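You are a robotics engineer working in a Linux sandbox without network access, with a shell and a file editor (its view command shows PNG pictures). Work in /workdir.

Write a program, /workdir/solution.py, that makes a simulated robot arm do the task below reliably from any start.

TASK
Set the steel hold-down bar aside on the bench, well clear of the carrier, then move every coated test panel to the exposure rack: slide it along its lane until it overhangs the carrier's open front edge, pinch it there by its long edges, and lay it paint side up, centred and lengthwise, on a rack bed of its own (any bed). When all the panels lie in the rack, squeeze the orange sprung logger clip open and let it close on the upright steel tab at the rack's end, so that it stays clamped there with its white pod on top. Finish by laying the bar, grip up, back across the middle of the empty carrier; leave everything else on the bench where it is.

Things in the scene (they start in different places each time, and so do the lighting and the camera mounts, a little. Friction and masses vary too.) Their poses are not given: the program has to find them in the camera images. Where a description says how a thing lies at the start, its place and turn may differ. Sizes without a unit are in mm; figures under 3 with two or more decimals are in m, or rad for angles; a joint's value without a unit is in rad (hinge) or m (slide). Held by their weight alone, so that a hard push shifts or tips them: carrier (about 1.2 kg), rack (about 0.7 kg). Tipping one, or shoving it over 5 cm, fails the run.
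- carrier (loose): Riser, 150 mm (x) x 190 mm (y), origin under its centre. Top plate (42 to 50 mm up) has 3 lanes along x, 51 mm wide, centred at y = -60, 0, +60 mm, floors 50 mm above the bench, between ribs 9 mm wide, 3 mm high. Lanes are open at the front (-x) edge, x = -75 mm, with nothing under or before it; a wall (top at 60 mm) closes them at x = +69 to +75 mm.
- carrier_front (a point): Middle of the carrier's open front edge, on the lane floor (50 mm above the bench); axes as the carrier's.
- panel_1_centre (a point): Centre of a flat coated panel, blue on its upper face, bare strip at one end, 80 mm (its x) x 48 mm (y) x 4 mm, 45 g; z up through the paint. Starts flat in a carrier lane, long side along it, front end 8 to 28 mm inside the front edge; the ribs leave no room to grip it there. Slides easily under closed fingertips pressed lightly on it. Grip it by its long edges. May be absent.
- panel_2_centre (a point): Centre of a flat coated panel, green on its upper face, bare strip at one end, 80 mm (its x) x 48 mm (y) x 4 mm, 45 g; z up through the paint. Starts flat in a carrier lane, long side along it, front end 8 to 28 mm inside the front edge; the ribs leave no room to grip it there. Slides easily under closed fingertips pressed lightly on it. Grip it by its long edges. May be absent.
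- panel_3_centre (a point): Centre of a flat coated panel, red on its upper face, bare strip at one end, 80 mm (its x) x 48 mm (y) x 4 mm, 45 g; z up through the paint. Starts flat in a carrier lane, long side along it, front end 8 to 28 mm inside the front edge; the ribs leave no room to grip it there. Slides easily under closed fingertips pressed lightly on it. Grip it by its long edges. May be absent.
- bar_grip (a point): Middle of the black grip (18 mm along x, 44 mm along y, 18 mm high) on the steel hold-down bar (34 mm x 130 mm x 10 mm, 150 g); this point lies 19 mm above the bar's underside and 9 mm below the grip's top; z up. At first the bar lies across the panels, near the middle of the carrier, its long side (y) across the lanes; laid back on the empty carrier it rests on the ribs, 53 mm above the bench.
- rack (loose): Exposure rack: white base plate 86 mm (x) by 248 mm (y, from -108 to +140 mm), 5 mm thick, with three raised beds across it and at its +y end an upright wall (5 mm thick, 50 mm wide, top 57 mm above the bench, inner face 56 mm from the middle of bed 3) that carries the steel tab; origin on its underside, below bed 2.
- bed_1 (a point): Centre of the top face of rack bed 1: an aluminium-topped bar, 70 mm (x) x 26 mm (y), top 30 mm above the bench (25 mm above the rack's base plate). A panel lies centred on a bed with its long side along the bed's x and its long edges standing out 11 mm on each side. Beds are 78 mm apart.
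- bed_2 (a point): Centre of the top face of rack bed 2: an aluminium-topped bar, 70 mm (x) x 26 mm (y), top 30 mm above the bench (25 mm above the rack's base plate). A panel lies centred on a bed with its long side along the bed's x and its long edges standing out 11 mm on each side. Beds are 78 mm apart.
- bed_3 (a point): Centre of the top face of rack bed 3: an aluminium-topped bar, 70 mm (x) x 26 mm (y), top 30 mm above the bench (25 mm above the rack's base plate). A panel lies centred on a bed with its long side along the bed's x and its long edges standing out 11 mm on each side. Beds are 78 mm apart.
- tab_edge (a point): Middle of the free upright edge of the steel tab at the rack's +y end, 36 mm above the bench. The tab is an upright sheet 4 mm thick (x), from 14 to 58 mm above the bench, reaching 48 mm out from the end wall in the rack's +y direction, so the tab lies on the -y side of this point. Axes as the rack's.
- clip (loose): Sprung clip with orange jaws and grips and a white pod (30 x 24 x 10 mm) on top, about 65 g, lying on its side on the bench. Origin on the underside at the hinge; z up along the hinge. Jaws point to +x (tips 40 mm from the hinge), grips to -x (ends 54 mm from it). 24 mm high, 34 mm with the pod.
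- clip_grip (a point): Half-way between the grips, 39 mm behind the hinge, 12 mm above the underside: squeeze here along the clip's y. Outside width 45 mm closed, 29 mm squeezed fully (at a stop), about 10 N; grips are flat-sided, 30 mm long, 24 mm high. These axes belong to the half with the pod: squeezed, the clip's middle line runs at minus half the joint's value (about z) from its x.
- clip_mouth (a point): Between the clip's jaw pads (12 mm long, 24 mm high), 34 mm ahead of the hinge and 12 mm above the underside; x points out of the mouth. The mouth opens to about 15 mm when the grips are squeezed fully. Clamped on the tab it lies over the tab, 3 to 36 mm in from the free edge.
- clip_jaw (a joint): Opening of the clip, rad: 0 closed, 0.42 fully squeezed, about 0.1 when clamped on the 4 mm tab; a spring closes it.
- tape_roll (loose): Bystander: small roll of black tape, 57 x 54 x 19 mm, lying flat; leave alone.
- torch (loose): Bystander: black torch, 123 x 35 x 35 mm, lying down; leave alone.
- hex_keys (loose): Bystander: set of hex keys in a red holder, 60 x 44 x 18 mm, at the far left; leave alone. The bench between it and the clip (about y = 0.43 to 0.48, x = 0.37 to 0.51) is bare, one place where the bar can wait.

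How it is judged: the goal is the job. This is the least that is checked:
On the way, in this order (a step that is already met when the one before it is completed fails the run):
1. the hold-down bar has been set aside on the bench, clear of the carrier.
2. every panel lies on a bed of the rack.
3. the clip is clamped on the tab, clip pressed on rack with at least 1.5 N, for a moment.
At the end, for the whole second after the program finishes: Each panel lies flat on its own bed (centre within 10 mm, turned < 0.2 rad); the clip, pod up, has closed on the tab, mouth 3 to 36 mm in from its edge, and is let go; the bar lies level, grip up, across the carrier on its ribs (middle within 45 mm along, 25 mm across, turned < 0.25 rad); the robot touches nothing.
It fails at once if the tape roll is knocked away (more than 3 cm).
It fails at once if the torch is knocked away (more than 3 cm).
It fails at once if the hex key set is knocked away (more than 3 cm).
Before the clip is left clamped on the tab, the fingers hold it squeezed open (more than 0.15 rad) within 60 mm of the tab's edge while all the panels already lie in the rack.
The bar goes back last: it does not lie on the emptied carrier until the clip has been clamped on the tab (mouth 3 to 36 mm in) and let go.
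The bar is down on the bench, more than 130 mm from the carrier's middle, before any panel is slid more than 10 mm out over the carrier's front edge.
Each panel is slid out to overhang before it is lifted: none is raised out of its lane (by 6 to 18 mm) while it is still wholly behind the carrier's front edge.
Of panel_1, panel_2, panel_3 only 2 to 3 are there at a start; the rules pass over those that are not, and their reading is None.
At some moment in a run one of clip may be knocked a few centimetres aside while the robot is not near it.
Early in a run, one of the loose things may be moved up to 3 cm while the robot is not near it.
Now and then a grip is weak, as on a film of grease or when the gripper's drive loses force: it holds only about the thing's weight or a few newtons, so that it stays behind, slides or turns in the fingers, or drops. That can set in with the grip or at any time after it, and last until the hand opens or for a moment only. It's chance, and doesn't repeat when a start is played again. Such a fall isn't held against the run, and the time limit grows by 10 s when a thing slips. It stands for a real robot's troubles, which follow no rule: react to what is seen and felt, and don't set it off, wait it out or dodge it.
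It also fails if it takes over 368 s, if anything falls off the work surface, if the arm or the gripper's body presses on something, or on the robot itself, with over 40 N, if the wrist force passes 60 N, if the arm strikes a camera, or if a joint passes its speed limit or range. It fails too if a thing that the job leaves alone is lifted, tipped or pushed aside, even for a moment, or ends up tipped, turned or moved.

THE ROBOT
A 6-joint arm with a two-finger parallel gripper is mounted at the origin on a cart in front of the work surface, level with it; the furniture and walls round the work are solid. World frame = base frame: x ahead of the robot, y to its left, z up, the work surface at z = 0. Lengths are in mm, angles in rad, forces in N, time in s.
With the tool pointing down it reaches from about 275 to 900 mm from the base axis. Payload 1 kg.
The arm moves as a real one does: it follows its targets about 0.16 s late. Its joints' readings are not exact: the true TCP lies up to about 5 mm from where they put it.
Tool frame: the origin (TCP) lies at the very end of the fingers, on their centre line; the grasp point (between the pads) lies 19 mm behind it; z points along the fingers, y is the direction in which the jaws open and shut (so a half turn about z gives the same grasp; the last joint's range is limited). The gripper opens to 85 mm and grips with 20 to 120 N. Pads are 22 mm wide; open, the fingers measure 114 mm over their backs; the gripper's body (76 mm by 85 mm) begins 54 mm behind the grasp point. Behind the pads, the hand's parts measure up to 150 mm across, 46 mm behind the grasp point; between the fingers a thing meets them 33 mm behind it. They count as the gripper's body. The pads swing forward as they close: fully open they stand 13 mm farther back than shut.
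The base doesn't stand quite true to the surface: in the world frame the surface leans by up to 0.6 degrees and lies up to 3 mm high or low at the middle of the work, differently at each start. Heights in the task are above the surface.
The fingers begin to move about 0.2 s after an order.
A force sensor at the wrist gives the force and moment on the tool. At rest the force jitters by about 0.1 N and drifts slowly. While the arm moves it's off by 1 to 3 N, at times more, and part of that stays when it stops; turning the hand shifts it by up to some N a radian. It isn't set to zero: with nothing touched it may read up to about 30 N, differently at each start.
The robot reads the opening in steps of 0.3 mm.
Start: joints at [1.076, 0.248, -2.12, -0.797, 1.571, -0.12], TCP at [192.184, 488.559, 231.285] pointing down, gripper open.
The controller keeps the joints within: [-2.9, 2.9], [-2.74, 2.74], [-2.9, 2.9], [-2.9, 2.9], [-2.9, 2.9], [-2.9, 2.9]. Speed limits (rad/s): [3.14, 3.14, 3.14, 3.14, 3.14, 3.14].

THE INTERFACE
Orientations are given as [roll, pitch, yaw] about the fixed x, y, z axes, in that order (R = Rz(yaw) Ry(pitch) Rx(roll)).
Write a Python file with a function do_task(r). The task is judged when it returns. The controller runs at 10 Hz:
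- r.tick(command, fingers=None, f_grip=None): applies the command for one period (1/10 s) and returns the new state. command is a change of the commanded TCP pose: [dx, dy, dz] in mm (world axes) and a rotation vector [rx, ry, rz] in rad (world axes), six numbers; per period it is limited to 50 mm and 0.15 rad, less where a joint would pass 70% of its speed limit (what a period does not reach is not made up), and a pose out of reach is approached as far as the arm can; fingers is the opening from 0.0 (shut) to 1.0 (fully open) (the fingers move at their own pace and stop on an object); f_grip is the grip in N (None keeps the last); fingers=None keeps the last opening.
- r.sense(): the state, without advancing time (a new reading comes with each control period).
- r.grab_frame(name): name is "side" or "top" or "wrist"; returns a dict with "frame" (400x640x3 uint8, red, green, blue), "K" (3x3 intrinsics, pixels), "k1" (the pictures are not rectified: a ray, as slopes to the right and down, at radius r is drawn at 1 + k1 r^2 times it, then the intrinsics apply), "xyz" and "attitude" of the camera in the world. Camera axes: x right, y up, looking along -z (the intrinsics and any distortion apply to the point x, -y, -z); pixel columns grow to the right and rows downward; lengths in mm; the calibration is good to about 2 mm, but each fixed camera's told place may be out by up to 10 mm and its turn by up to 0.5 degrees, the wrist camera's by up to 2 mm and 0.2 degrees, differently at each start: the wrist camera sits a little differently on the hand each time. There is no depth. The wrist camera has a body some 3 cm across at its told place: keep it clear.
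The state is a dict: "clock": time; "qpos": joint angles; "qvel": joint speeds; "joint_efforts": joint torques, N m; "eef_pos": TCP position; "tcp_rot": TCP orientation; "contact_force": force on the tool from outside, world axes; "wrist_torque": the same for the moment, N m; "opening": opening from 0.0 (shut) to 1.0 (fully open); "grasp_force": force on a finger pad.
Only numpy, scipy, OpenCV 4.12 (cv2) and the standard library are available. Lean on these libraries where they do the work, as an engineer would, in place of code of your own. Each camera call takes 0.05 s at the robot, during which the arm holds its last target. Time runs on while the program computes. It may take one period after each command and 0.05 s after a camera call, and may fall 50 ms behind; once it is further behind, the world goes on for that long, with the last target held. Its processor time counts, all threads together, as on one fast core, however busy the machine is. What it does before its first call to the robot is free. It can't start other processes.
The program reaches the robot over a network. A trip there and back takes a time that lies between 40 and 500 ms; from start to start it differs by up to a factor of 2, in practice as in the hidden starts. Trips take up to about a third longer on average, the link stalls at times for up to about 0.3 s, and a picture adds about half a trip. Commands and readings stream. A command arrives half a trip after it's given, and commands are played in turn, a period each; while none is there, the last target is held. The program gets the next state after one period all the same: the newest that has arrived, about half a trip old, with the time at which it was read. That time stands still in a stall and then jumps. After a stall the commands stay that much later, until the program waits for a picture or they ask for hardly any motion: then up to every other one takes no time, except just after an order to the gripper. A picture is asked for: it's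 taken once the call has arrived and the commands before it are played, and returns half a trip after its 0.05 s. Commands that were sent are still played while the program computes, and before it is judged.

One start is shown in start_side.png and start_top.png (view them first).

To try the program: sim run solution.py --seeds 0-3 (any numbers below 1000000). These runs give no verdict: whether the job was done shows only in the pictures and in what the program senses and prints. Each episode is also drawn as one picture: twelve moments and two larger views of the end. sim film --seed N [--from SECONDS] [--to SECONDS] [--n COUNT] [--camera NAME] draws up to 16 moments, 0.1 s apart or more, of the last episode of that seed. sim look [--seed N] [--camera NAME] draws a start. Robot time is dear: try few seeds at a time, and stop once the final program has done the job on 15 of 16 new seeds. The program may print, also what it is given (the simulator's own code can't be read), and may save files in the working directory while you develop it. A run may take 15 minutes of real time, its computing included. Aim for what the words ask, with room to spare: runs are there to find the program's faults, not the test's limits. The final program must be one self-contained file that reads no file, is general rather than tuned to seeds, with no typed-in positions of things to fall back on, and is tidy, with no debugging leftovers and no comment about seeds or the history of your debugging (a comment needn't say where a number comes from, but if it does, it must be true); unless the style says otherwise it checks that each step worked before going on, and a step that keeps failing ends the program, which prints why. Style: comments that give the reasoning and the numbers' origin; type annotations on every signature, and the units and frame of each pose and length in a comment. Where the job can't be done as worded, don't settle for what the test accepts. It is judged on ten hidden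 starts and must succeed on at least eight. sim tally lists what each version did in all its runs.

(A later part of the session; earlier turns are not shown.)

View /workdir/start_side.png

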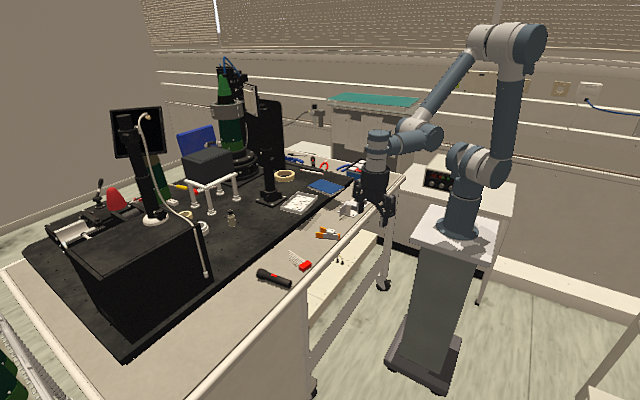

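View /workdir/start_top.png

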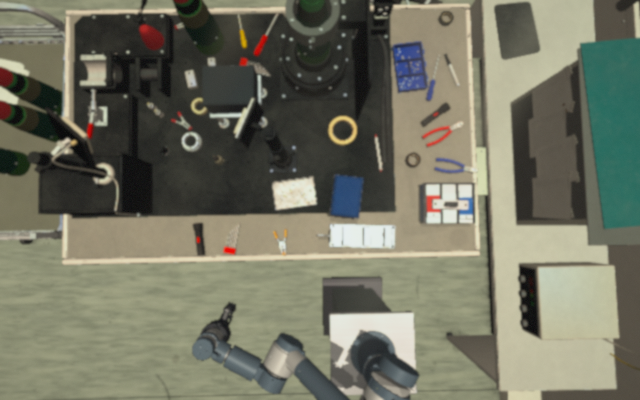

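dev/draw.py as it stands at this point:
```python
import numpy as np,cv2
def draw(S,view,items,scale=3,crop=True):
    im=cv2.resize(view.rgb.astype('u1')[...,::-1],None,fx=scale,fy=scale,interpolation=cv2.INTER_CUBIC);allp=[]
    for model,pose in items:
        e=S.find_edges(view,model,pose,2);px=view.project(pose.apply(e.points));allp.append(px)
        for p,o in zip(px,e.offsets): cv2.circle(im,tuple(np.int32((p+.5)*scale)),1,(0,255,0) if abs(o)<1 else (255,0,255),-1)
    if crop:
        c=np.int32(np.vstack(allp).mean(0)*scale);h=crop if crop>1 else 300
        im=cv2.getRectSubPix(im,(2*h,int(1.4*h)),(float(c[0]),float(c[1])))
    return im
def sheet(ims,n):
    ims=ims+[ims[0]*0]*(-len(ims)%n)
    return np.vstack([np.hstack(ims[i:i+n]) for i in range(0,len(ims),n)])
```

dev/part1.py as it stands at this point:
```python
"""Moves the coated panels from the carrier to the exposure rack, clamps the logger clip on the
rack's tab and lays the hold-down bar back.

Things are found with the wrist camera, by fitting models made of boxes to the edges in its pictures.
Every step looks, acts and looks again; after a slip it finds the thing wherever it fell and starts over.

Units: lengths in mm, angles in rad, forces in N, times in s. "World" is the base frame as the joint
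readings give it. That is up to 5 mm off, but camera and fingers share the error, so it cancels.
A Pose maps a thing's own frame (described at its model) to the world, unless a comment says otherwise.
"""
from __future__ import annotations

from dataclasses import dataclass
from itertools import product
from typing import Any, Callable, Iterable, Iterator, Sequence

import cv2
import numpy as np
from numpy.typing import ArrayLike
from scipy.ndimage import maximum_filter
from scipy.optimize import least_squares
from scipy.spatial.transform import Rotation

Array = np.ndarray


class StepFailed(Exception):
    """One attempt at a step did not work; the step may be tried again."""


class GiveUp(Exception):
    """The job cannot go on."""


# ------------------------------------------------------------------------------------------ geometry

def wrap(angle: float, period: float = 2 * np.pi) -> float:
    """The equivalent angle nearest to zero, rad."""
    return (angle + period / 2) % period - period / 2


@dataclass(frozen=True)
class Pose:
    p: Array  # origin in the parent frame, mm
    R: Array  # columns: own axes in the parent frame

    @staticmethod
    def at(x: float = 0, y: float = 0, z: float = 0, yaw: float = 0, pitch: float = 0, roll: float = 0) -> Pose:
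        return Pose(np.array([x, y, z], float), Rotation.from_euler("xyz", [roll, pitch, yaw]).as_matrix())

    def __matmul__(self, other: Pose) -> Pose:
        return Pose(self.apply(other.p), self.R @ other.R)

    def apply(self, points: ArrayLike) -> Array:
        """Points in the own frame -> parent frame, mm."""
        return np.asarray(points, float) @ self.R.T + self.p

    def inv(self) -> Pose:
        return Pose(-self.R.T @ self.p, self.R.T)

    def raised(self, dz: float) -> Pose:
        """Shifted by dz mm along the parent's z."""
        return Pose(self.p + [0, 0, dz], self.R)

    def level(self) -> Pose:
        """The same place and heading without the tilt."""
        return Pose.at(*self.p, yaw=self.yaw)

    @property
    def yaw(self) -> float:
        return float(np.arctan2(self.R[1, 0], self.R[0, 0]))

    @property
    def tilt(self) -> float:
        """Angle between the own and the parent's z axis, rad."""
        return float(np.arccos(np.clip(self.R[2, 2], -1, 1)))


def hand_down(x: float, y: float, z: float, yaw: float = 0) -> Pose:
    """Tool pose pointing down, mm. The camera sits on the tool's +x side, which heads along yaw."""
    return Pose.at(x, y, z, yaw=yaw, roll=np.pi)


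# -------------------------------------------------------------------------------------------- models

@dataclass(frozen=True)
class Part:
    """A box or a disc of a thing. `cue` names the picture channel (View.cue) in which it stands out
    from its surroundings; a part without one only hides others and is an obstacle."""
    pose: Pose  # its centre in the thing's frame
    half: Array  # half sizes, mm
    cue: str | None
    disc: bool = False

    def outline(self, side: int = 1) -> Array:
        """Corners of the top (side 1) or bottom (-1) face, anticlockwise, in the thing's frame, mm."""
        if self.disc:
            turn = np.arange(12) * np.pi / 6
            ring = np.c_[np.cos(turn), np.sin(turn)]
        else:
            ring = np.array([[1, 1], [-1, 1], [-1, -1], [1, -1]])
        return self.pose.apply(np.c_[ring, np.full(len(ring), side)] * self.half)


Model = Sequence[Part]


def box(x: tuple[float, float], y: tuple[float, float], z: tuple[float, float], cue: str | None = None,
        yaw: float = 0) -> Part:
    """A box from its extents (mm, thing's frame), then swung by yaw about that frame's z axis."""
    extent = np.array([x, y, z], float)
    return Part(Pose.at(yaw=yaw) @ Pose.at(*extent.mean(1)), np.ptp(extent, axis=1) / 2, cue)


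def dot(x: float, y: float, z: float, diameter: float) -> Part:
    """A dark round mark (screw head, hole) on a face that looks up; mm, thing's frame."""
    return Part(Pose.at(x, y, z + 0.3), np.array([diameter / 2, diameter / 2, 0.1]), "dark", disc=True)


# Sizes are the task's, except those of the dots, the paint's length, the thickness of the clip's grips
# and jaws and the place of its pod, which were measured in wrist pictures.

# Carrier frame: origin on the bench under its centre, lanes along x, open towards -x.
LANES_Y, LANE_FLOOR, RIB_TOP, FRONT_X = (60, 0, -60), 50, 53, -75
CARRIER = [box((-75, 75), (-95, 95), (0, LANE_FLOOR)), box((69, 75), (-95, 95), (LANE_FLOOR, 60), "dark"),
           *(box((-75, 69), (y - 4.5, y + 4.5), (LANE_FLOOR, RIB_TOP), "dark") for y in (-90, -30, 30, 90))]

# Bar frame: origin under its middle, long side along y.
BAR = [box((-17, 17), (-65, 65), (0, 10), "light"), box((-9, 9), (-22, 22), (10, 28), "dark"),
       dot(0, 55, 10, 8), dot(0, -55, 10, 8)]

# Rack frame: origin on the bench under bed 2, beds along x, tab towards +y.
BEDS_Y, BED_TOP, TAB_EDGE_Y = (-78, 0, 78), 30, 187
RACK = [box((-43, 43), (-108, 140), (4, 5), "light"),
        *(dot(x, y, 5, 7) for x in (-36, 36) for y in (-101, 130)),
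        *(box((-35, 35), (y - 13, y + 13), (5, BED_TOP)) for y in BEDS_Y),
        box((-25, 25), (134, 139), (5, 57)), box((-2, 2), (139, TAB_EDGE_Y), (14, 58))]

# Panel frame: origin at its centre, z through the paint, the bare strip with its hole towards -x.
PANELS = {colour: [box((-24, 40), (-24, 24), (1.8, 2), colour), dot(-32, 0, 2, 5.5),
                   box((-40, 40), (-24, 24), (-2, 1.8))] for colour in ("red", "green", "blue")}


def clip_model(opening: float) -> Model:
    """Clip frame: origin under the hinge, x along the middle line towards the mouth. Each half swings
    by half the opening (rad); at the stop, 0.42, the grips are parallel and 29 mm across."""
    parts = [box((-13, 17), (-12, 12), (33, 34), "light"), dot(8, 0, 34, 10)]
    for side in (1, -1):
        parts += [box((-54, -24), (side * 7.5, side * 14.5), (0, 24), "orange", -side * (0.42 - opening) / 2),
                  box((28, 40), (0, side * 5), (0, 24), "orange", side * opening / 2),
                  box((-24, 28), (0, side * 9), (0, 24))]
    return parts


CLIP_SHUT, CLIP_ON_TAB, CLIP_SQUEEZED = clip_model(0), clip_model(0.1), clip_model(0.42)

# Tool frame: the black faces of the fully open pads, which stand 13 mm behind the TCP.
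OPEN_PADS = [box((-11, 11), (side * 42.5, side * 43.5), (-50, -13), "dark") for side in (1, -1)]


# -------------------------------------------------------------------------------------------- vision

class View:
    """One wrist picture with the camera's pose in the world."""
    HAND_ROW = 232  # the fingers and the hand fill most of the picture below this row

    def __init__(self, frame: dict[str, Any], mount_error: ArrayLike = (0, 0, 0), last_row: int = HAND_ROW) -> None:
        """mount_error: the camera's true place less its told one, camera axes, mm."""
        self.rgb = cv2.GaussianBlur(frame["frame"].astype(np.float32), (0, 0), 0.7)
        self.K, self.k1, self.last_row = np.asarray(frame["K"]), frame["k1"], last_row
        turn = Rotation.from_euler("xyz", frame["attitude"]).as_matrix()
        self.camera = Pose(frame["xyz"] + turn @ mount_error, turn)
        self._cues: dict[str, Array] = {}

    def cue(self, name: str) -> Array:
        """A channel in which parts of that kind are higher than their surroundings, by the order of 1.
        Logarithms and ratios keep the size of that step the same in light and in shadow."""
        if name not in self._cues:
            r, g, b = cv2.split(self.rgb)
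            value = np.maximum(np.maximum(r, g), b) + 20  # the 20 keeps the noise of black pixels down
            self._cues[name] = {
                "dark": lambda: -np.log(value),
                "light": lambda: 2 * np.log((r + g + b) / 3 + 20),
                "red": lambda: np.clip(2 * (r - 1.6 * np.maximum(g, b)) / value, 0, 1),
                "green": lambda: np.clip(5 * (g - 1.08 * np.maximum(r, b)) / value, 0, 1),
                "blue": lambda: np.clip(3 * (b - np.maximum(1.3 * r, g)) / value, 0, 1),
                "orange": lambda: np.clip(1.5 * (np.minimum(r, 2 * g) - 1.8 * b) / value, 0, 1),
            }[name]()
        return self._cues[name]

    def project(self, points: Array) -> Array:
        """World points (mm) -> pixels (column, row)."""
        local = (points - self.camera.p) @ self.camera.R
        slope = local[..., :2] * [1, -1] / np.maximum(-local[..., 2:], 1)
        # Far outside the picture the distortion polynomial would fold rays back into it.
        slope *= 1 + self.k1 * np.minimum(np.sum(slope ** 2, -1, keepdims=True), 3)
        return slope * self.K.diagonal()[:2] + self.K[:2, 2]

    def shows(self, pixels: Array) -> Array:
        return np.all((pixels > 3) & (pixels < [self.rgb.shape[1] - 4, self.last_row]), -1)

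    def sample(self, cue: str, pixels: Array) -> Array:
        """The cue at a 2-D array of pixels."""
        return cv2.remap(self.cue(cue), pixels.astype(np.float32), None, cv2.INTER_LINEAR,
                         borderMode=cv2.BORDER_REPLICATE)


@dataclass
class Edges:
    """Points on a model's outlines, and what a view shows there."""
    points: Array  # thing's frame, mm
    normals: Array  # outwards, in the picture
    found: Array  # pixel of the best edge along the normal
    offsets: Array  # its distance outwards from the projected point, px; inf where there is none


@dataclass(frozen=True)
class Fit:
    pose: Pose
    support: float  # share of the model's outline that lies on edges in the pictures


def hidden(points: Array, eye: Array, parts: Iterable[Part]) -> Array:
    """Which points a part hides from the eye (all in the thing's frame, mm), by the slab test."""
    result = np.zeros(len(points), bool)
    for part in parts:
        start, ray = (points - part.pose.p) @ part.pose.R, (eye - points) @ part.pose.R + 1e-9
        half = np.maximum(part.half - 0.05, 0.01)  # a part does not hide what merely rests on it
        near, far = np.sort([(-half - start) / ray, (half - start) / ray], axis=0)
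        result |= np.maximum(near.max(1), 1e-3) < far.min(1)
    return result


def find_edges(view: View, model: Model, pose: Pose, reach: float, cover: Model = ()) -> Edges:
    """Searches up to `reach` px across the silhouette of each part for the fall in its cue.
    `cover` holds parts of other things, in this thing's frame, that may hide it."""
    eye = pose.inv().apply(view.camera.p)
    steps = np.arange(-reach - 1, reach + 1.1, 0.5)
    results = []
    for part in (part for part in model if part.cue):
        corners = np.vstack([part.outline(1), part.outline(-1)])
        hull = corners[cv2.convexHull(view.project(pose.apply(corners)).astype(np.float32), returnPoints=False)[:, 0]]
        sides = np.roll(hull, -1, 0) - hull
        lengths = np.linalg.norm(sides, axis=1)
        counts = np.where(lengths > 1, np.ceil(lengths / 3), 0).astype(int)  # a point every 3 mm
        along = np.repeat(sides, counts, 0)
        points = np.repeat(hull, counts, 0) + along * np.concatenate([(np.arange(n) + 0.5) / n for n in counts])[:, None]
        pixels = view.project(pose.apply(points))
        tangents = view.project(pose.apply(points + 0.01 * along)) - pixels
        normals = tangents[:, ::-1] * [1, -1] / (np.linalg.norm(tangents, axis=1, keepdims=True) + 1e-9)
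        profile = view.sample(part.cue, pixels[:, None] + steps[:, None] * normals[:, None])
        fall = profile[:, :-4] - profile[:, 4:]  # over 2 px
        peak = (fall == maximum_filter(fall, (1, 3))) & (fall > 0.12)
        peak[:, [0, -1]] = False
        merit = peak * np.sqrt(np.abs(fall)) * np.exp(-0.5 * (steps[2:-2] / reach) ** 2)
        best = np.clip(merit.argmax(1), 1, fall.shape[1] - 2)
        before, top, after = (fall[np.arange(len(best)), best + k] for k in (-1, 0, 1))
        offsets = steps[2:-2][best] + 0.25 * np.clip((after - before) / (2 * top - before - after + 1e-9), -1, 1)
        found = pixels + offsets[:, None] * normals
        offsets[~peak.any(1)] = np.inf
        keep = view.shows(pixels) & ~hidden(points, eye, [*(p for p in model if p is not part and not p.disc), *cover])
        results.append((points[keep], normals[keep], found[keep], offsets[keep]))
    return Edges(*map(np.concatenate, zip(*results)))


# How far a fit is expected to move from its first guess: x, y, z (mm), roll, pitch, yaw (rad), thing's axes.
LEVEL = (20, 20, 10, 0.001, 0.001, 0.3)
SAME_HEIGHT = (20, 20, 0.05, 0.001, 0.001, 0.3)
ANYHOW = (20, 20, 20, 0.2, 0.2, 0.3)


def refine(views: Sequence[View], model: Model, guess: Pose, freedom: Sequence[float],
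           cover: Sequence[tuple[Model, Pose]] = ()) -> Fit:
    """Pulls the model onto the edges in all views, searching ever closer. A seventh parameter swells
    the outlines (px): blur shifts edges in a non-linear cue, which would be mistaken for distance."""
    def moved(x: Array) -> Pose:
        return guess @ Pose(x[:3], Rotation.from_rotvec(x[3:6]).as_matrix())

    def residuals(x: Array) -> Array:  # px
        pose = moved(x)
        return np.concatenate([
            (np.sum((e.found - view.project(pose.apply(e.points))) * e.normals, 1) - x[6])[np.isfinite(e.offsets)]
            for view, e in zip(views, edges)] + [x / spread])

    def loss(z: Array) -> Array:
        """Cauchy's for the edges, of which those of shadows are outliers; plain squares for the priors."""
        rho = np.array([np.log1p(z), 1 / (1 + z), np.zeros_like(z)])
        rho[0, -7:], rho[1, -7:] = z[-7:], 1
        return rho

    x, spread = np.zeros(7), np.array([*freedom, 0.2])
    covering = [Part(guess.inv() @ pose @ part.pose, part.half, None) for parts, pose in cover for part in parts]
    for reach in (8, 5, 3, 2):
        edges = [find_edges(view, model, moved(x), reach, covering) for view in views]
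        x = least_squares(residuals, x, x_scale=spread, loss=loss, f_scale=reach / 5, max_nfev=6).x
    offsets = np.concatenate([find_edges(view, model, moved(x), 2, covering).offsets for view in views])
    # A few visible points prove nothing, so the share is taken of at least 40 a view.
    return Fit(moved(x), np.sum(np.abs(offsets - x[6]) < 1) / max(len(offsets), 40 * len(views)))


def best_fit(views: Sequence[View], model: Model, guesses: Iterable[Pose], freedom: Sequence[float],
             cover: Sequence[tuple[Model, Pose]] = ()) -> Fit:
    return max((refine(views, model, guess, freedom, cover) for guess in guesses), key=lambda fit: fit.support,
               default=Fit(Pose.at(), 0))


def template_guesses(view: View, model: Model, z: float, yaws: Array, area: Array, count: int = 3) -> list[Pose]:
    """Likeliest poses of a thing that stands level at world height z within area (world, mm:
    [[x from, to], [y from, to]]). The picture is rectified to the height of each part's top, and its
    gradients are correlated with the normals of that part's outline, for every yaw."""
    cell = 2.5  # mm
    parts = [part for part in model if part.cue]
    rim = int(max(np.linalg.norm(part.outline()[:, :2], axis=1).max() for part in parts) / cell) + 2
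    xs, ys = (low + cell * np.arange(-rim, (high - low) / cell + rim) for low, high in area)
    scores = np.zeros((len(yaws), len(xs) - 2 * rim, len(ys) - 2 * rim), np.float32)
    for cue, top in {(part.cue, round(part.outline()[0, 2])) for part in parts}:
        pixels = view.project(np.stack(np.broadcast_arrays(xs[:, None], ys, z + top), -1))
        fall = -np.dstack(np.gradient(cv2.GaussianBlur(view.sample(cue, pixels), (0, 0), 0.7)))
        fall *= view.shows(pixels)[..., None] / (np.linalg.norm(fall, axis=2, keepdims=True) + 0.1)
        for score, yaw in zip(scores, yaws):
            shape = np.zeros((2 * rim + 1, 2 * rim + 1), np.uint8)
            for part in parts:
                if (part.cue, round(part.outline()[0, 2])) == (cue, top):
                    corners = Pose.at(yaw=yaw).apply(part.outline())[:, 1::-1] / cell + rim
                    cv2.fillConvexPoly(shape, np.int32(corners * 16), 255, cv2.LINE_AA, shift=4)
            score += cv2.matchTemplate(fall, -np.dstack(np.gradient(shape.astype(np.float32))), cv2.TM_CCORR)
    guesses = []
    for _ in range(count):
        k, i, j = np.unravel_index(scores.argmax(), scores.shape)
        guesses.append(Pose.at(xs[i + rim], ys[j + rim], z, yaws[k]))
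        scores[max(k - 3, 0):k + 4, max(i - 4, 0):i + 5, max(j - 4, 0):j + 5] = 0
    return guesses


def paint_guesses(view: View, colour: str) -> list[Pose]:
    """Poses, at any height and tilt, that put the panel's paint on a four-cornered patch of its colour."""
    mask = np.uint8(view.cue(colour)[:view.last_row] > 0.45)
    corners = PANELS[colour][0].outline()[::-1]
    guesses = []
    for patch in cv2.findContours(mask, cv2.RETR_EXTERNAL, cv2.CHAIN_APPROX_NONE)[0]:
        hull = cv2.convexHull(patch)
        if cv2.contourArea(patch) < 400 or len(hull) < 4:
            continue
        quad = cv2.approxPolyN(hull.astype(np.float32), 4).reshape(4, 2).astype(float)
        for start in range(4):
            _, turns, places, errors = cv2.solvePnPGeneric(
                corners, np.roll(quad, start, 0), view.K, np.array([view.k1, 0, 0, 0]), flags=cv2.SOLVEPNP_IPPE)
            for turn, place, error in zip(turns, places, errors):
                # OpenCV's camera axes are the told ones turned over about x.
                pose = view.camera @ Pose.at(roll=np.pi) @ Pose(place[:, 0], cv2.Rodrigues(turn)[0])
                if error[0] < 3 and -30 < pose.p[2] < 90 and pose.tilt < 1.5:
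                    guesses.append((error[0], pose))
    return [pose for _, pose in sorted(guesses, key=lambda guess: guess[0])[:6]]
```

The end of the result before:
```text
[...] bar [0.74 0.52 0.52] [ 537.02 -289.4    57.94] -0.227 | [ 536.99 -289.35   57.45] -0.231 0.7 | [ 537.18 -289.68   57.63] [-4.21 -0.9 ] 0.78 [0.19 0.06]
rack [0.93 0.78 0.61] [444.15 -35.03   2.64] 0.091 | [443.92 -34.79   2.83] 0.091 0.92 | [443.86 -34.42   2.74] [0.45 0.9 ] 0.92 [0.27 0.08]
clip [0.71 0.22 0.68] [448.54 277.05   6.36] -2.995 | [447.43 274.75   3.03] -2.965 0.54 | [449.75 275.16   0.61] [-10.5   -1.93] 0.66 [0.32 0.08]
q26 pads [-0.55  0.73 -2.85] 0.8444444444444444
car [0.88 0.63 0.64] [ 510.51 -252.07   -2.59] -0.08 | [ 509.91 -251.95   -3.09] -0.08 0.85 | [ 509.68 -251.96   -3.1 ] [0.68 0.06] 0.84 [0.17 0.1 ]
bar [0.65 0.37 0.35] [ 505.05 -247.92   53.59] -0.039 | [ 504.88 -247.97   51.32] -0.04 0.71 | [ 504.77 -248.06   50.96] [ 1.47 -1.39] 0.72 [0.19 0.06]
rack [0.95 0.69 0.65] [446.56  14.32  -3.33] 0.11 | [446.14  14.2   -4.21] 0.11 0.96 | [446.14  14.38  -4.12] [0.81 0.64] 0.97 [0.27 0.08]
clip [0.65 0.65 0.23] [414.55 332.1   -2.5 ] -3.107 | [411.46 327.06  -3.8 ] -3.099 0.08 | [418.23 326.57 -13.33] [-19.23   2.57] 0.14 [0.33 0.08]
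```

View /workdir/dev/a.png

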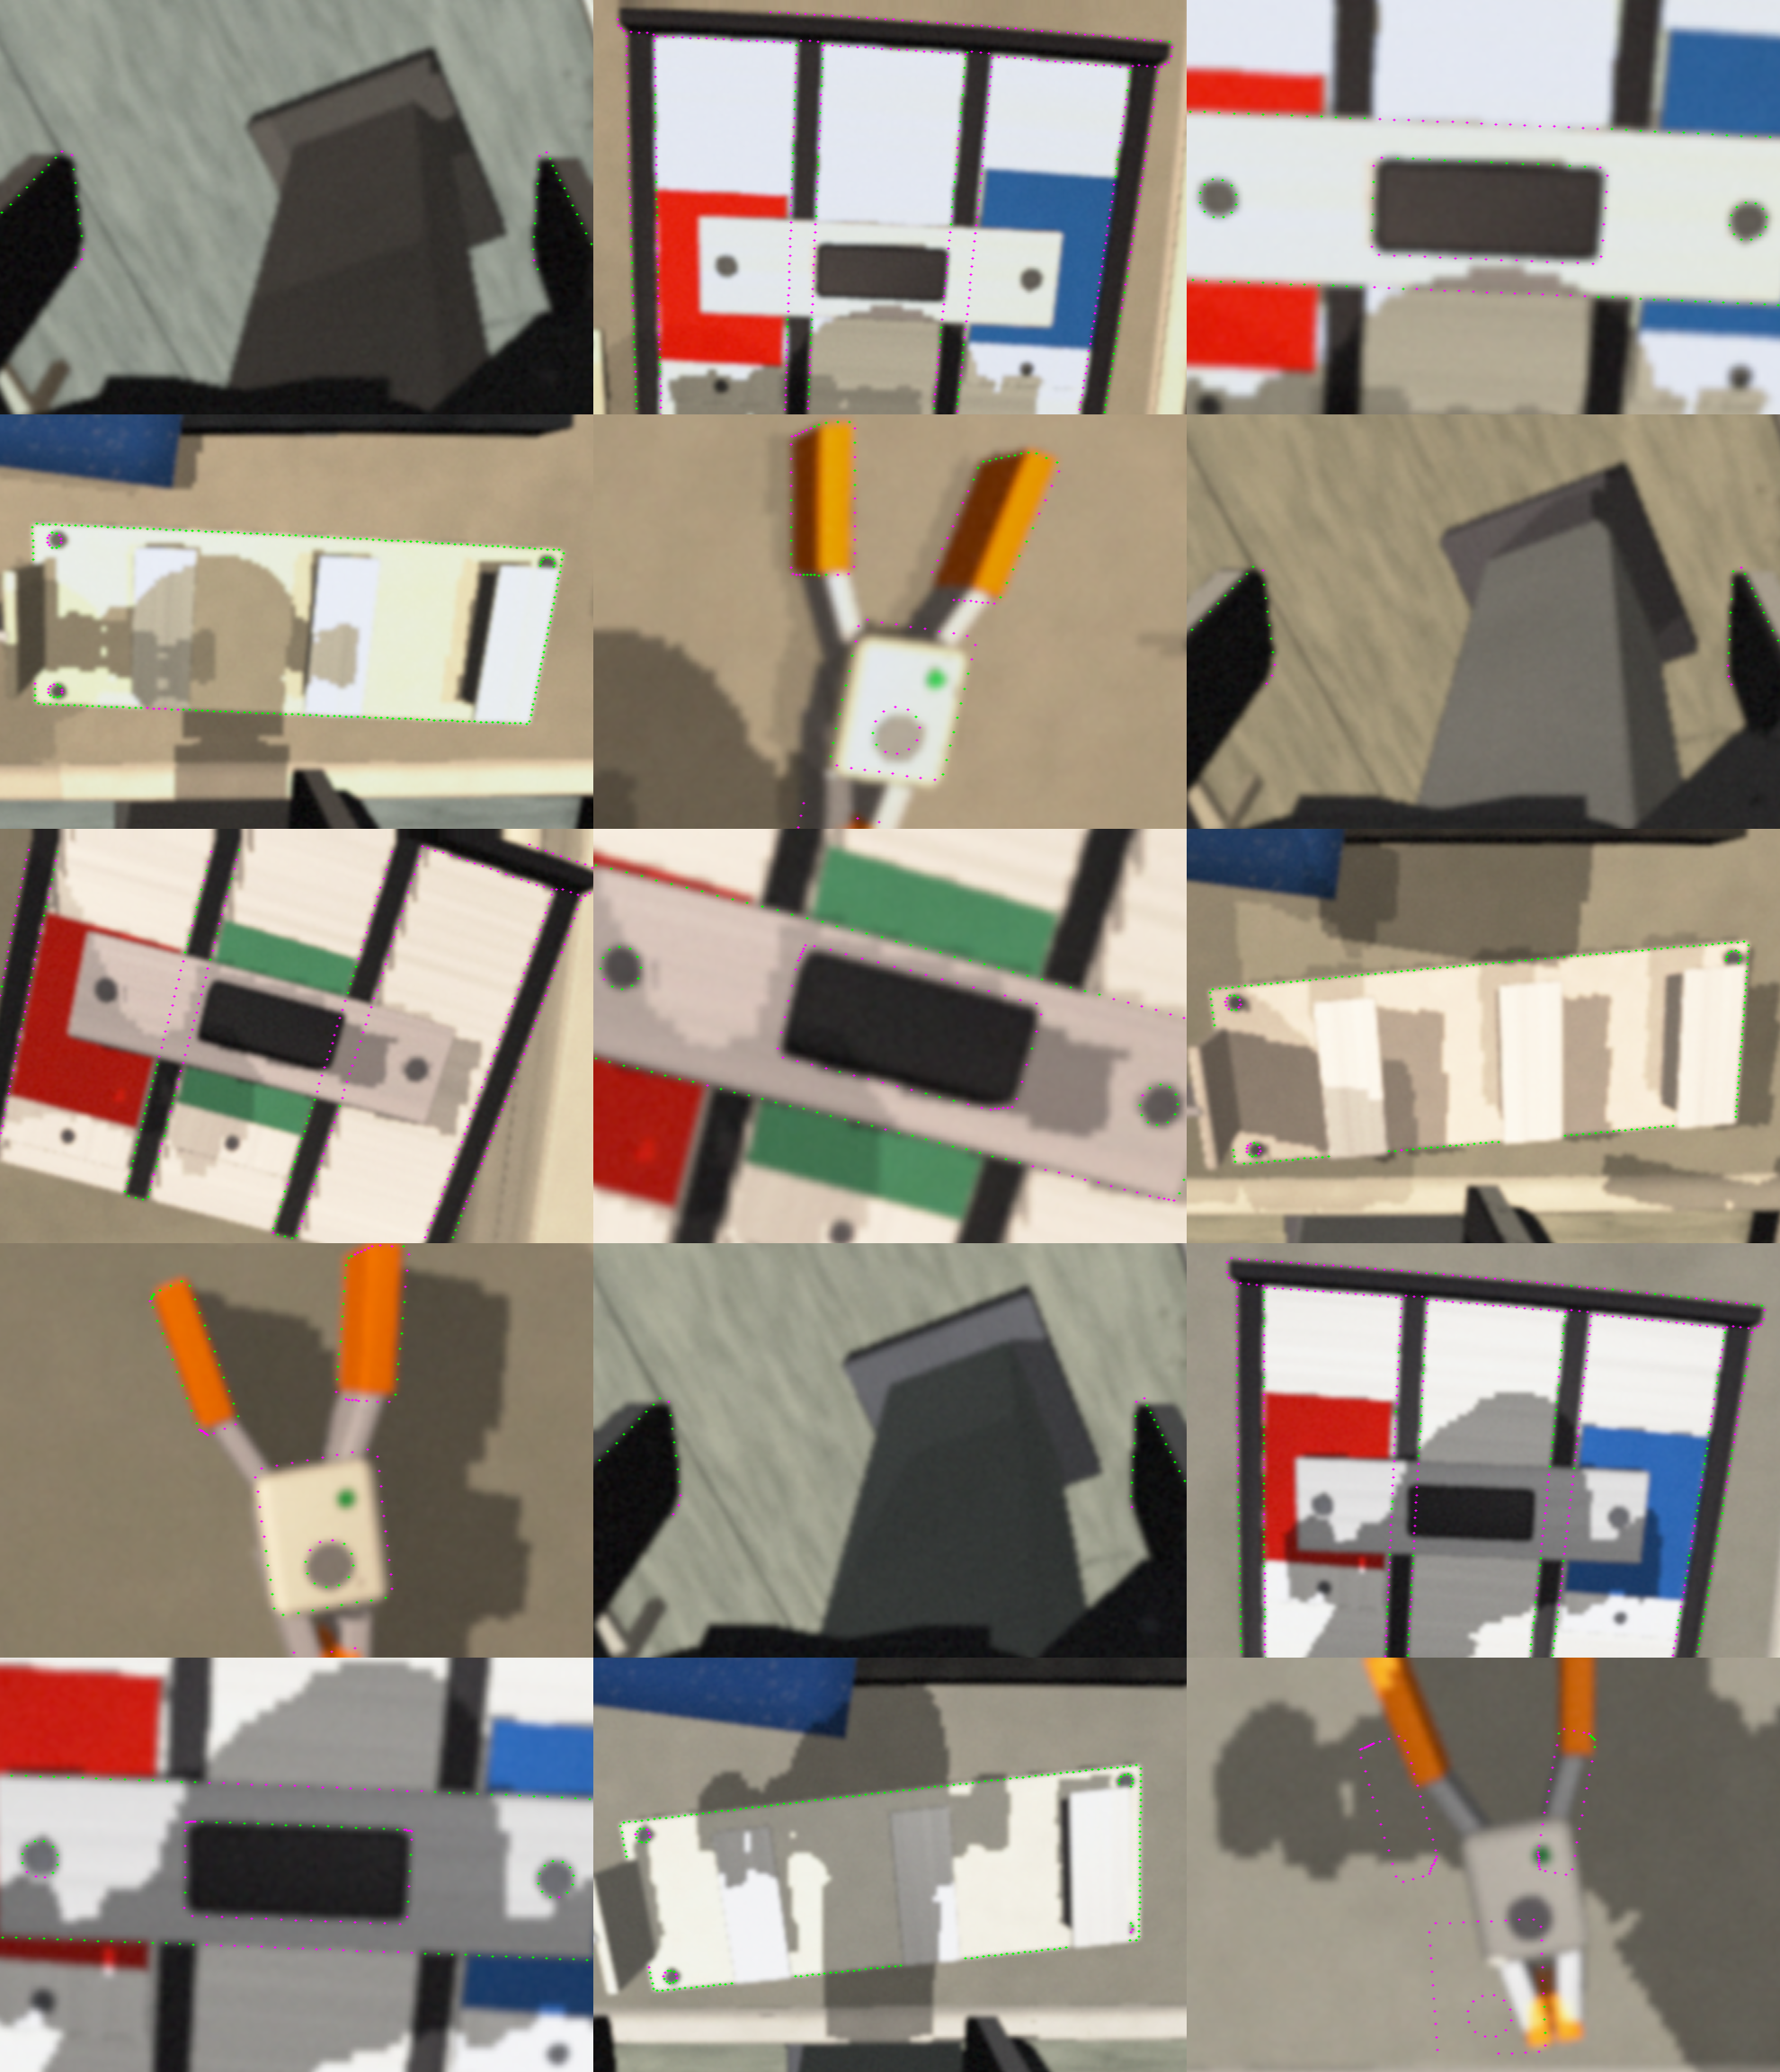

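```bash
cd /workdir/dev; python3 - <<'E'
s=open('part1.py').read()
s=s.replace('''                "dark": lambda: -np.log(value),
                "light": lambda: 2 * np.log((r + g + b) / 3 + 20),
''','''                "dark": lambda: -value / cv2.blur(value, (21, 21)),
                "light": lambda: 2 * (r + g + b + 60) / cv2.blur(r + g + b + 60, (21, 21)),
''').replace("Logarithms and ratios keep","Ratios keep")
s=s.replace("for y in (-101, 130)","for y in (-101, 131)")
open('part1.py','w').write(s)
E
python3 t1.py; cat > t2.py <<'E'
import part1 as S,pickle,time,numpy as np,cv2,u
from part1 import *
from draw import *
np.set_printoptions(suppress=True,precision=2,linewidth=200)
# rectified clip in its own frame, at several heights
rows=[]
for n in ('q8','q23','q26'):
    out=pickle.load(open(n+'.pkl','rb'));V=[View(f) for s,f in out]
    z={'q8':-2.8,'q23':0,'q26':-4}[n]
    g=template_guesses(V[3],CLIP_SHUT,z,np.arange(-3.14,3.14,.12),np.array([[350,560],[100,520]]))
    ft=best_fit([V[3]],CLIP_SHUT,g,SAME_HEIGHT);ims=[]
    for h in (24,34):
        X,Y=np.meshgrid(np.arange(-65,50,1/8),np.arange(35,-35,-1/8))
        px=V[3].project(ft.pose.apply(np.stack([X,Y,X*0+h],-1))).astype('f4')
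        im=cv2.remap(out[3][1]['frame'],px,None,cv2.INTER_CUBIC)[...,::-1].copy()
        for p in CLIP_SHUT:
            o=p.outline()
            if p.cue and abs(o[0,2]-h)<1: cv2.polylines(im,[np.int32(np.c_[(o[:,0]+65)*8,(35-o[:,1])*8])],1,(255,0,0))
        for x in range(-60,50,10): cv2.line(im,((x+65)*8,0),((x+65)*8,30),(0,255,255))
        ims.append(im)
    rows.append(np.hstack(ims))
cv2.imwrite('b.png',np.vstack(rows))
# camera offset from views at different yaw
for n in ('p1_47337.pkl','p1_49776.pkl'):
    top,out,log=pickle.load(open(n,'rb'));V=[View(f) for s,f in out]
    s,f=out[5];tool=Pose(s['eef_pos'],Rotation.from_euler('xyz',s['tcp_rot']).as_matrix())
    v=View(f,last_row=285);ft=refine([v],OPEN_PADS,tool,(2,2,2,1e-4,1e-4,1e-4));print(n,'pads',(tool.inv()@ft.pose).p,ft.support)
    g=template_guesses(V[5],CARRIER,0,np.arange(-.8,.8,.05),np.array([[380,620],[-400,-100]]))
    a=best_fit([V[5],V[6]],CARRIER,g,LEVEL)
    for i in (5,6,7): b=refine([V[i]],CARRIER,a.pose,LEVEL);print(b.pose.p,round(b.pose.yaw,4),b.support)
    g=template_guesses(V[3],RACK,0,np.arange(-.8,.8,.05),np.array([[380,620],[-200,200]]))
    a=best_fit([V[3]],RACK,g,LEVEL)
    for i in (3,4): b=refine([V[i]],RACK,a.pose,LEVEL);print(b.pose.p,round(b.pose.yaw,4),b.support)
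E
python3 t2.py
```

View /workdir/dev/b.png

```text
q8 pads [ 0.65  0.46 -2.11] 0.8775510204081632
car [0.88 0.57 0.57] [ 522.41 -263.45   -2.46] -0.057 | [ 522.1  -263.08   -2.67] -0.057 0.86 | [ 521.85 -263.09   -2.59] [0.78 0.12] 0.86 [0.18 0.1 ]
bar [0.84 0.43 0.32] [ 513.73 -261.98   52.92] -0.041 | [ 513.5  -261.58   51.73] -0.042 0.77 | [ 513.25 -261.56   51.72] [2.15 0.  ] 0.75 [0.19 0.06]
rack [0.93 0.32 0.31] [449.08 -25.52  -4.82] -0.044 | [449.21 -23.84  -2.08] -0.045 0.9 | [449.21 -23.54  -2.19] [0.27 0.63] 0.91 [0.27 0.08]
clip [0.61 0.61 0.29] [452.43 244.07   3.05] 2.998 | [452.33 241.39  -2.78] 2.996 0.52 | [452.16 239.73  -3.84] [-3.98  4.2 ] 0.54 [0.32 0.08]
q23 pads [ 0.53  1.34 -3.33] 0.875
car [0.88 0.64 0.63] [ 541.52 -293.38    3.94] -0.258 | [ 541.61 -293.02    3.65] -0.257 0.85 | [ 541.46 -293.15    3.56] [0.27 0.51] 0.85 [0.17 0.1 ]
bar [0.86 0.57 0.56] [ 536.89 -289.69   57.54] -0.23 | [ 536.8  -289.37   57.3 ] -0.233 0.79 | [ 537.15 -289.62   57.25] [-3.11 -0.56] 0.84 [0.2  0.07]
rack [0.93 0.66 0.78] [443.6  -36.75  -1.25] 0.091 | [443.81 -35.04   2.22] 0.091 0.9 | [443.81 -34.27   2.6 ] [0.07 1.01] 0.88 [0.27 0.08]
clip [0.7  0.27 0.19] [448.99 277.61   7.43] -2.997 | [447.83 275.31   3.05] -2.979 0.51 | [449.78 275.27   0.08] [-10.87  -2.48] 0.64 [0.33 0.08]
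q26 pads [-0.38  0.75 -2.43] 0.875
car [0.87 0.62 0.64] [ 510.49 -252.07   -2.43] -0.081 | [ 509.88 -251.95   -3.14] -0.08 0.89 | [ 509.67 -251.97   -3.11] [0.65 0.08] 0.88 [0.18 0.1 ]
bar [0.77 0.34 0.37] [ 505.04 -248.14   51.77] -0.041 | [ 504.92 -247.97   50.84] -0.04 0.76 | [ 504.69 -247.98   50.65] [ 2.16 -0.77] 0.81 [0.18 0.06]
rack [0.93 0.68 0.63] [446.26  13.62  -5.8 ] 0.11 | [446.12  14.22  -4.25] 0.11 0.92 | [446.    14.41  -4.74] [0.07 0.9 ] 0.92 [0.28 0.09]
clip [0.65 0.65 0.17] [414.56 331.97  -2.6 ] -3.104 | [411.33 327.05  -4.74] -3.095 0.07 | [418.93 326.05 -15.02] [-24.55   5.81] 0.11 [0.34 0.08]
p1_47337.pkl pads [-0.36  1.42 -1.35] 0.9166666666666666
[ 472.08 -240.87   -6.84] -0.2665 0.8491620111731844
[ 472.11 -240.47   -6.61] -0.2654 0.794044665012407
[ 474.44 -240.68   -6.92] -0.2671 0.8505154639175257
[469.76  50.31  -2.85] 0.0733 0.7330677290836654
[470.21  43.34  -5.65] 0.0722 1.0
p1_49776.pkl pads [ 0.24 -0.16 -2.1 ] 0.875
[ 510.22 -287.72   -2.45] -0.0057 0.8262476894639557
[ 510.44 -287.35   -1.92] -0.0042 0.7481481481481481
[ 510.75 -289.36   -3.53] -0.0022 0.8629629629629629
[465.89 -42.7   -2.55] 0.1251 0.9322033898305084
[467.39 -44.37  -2.25] 0.124 0.9392265193370166
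```

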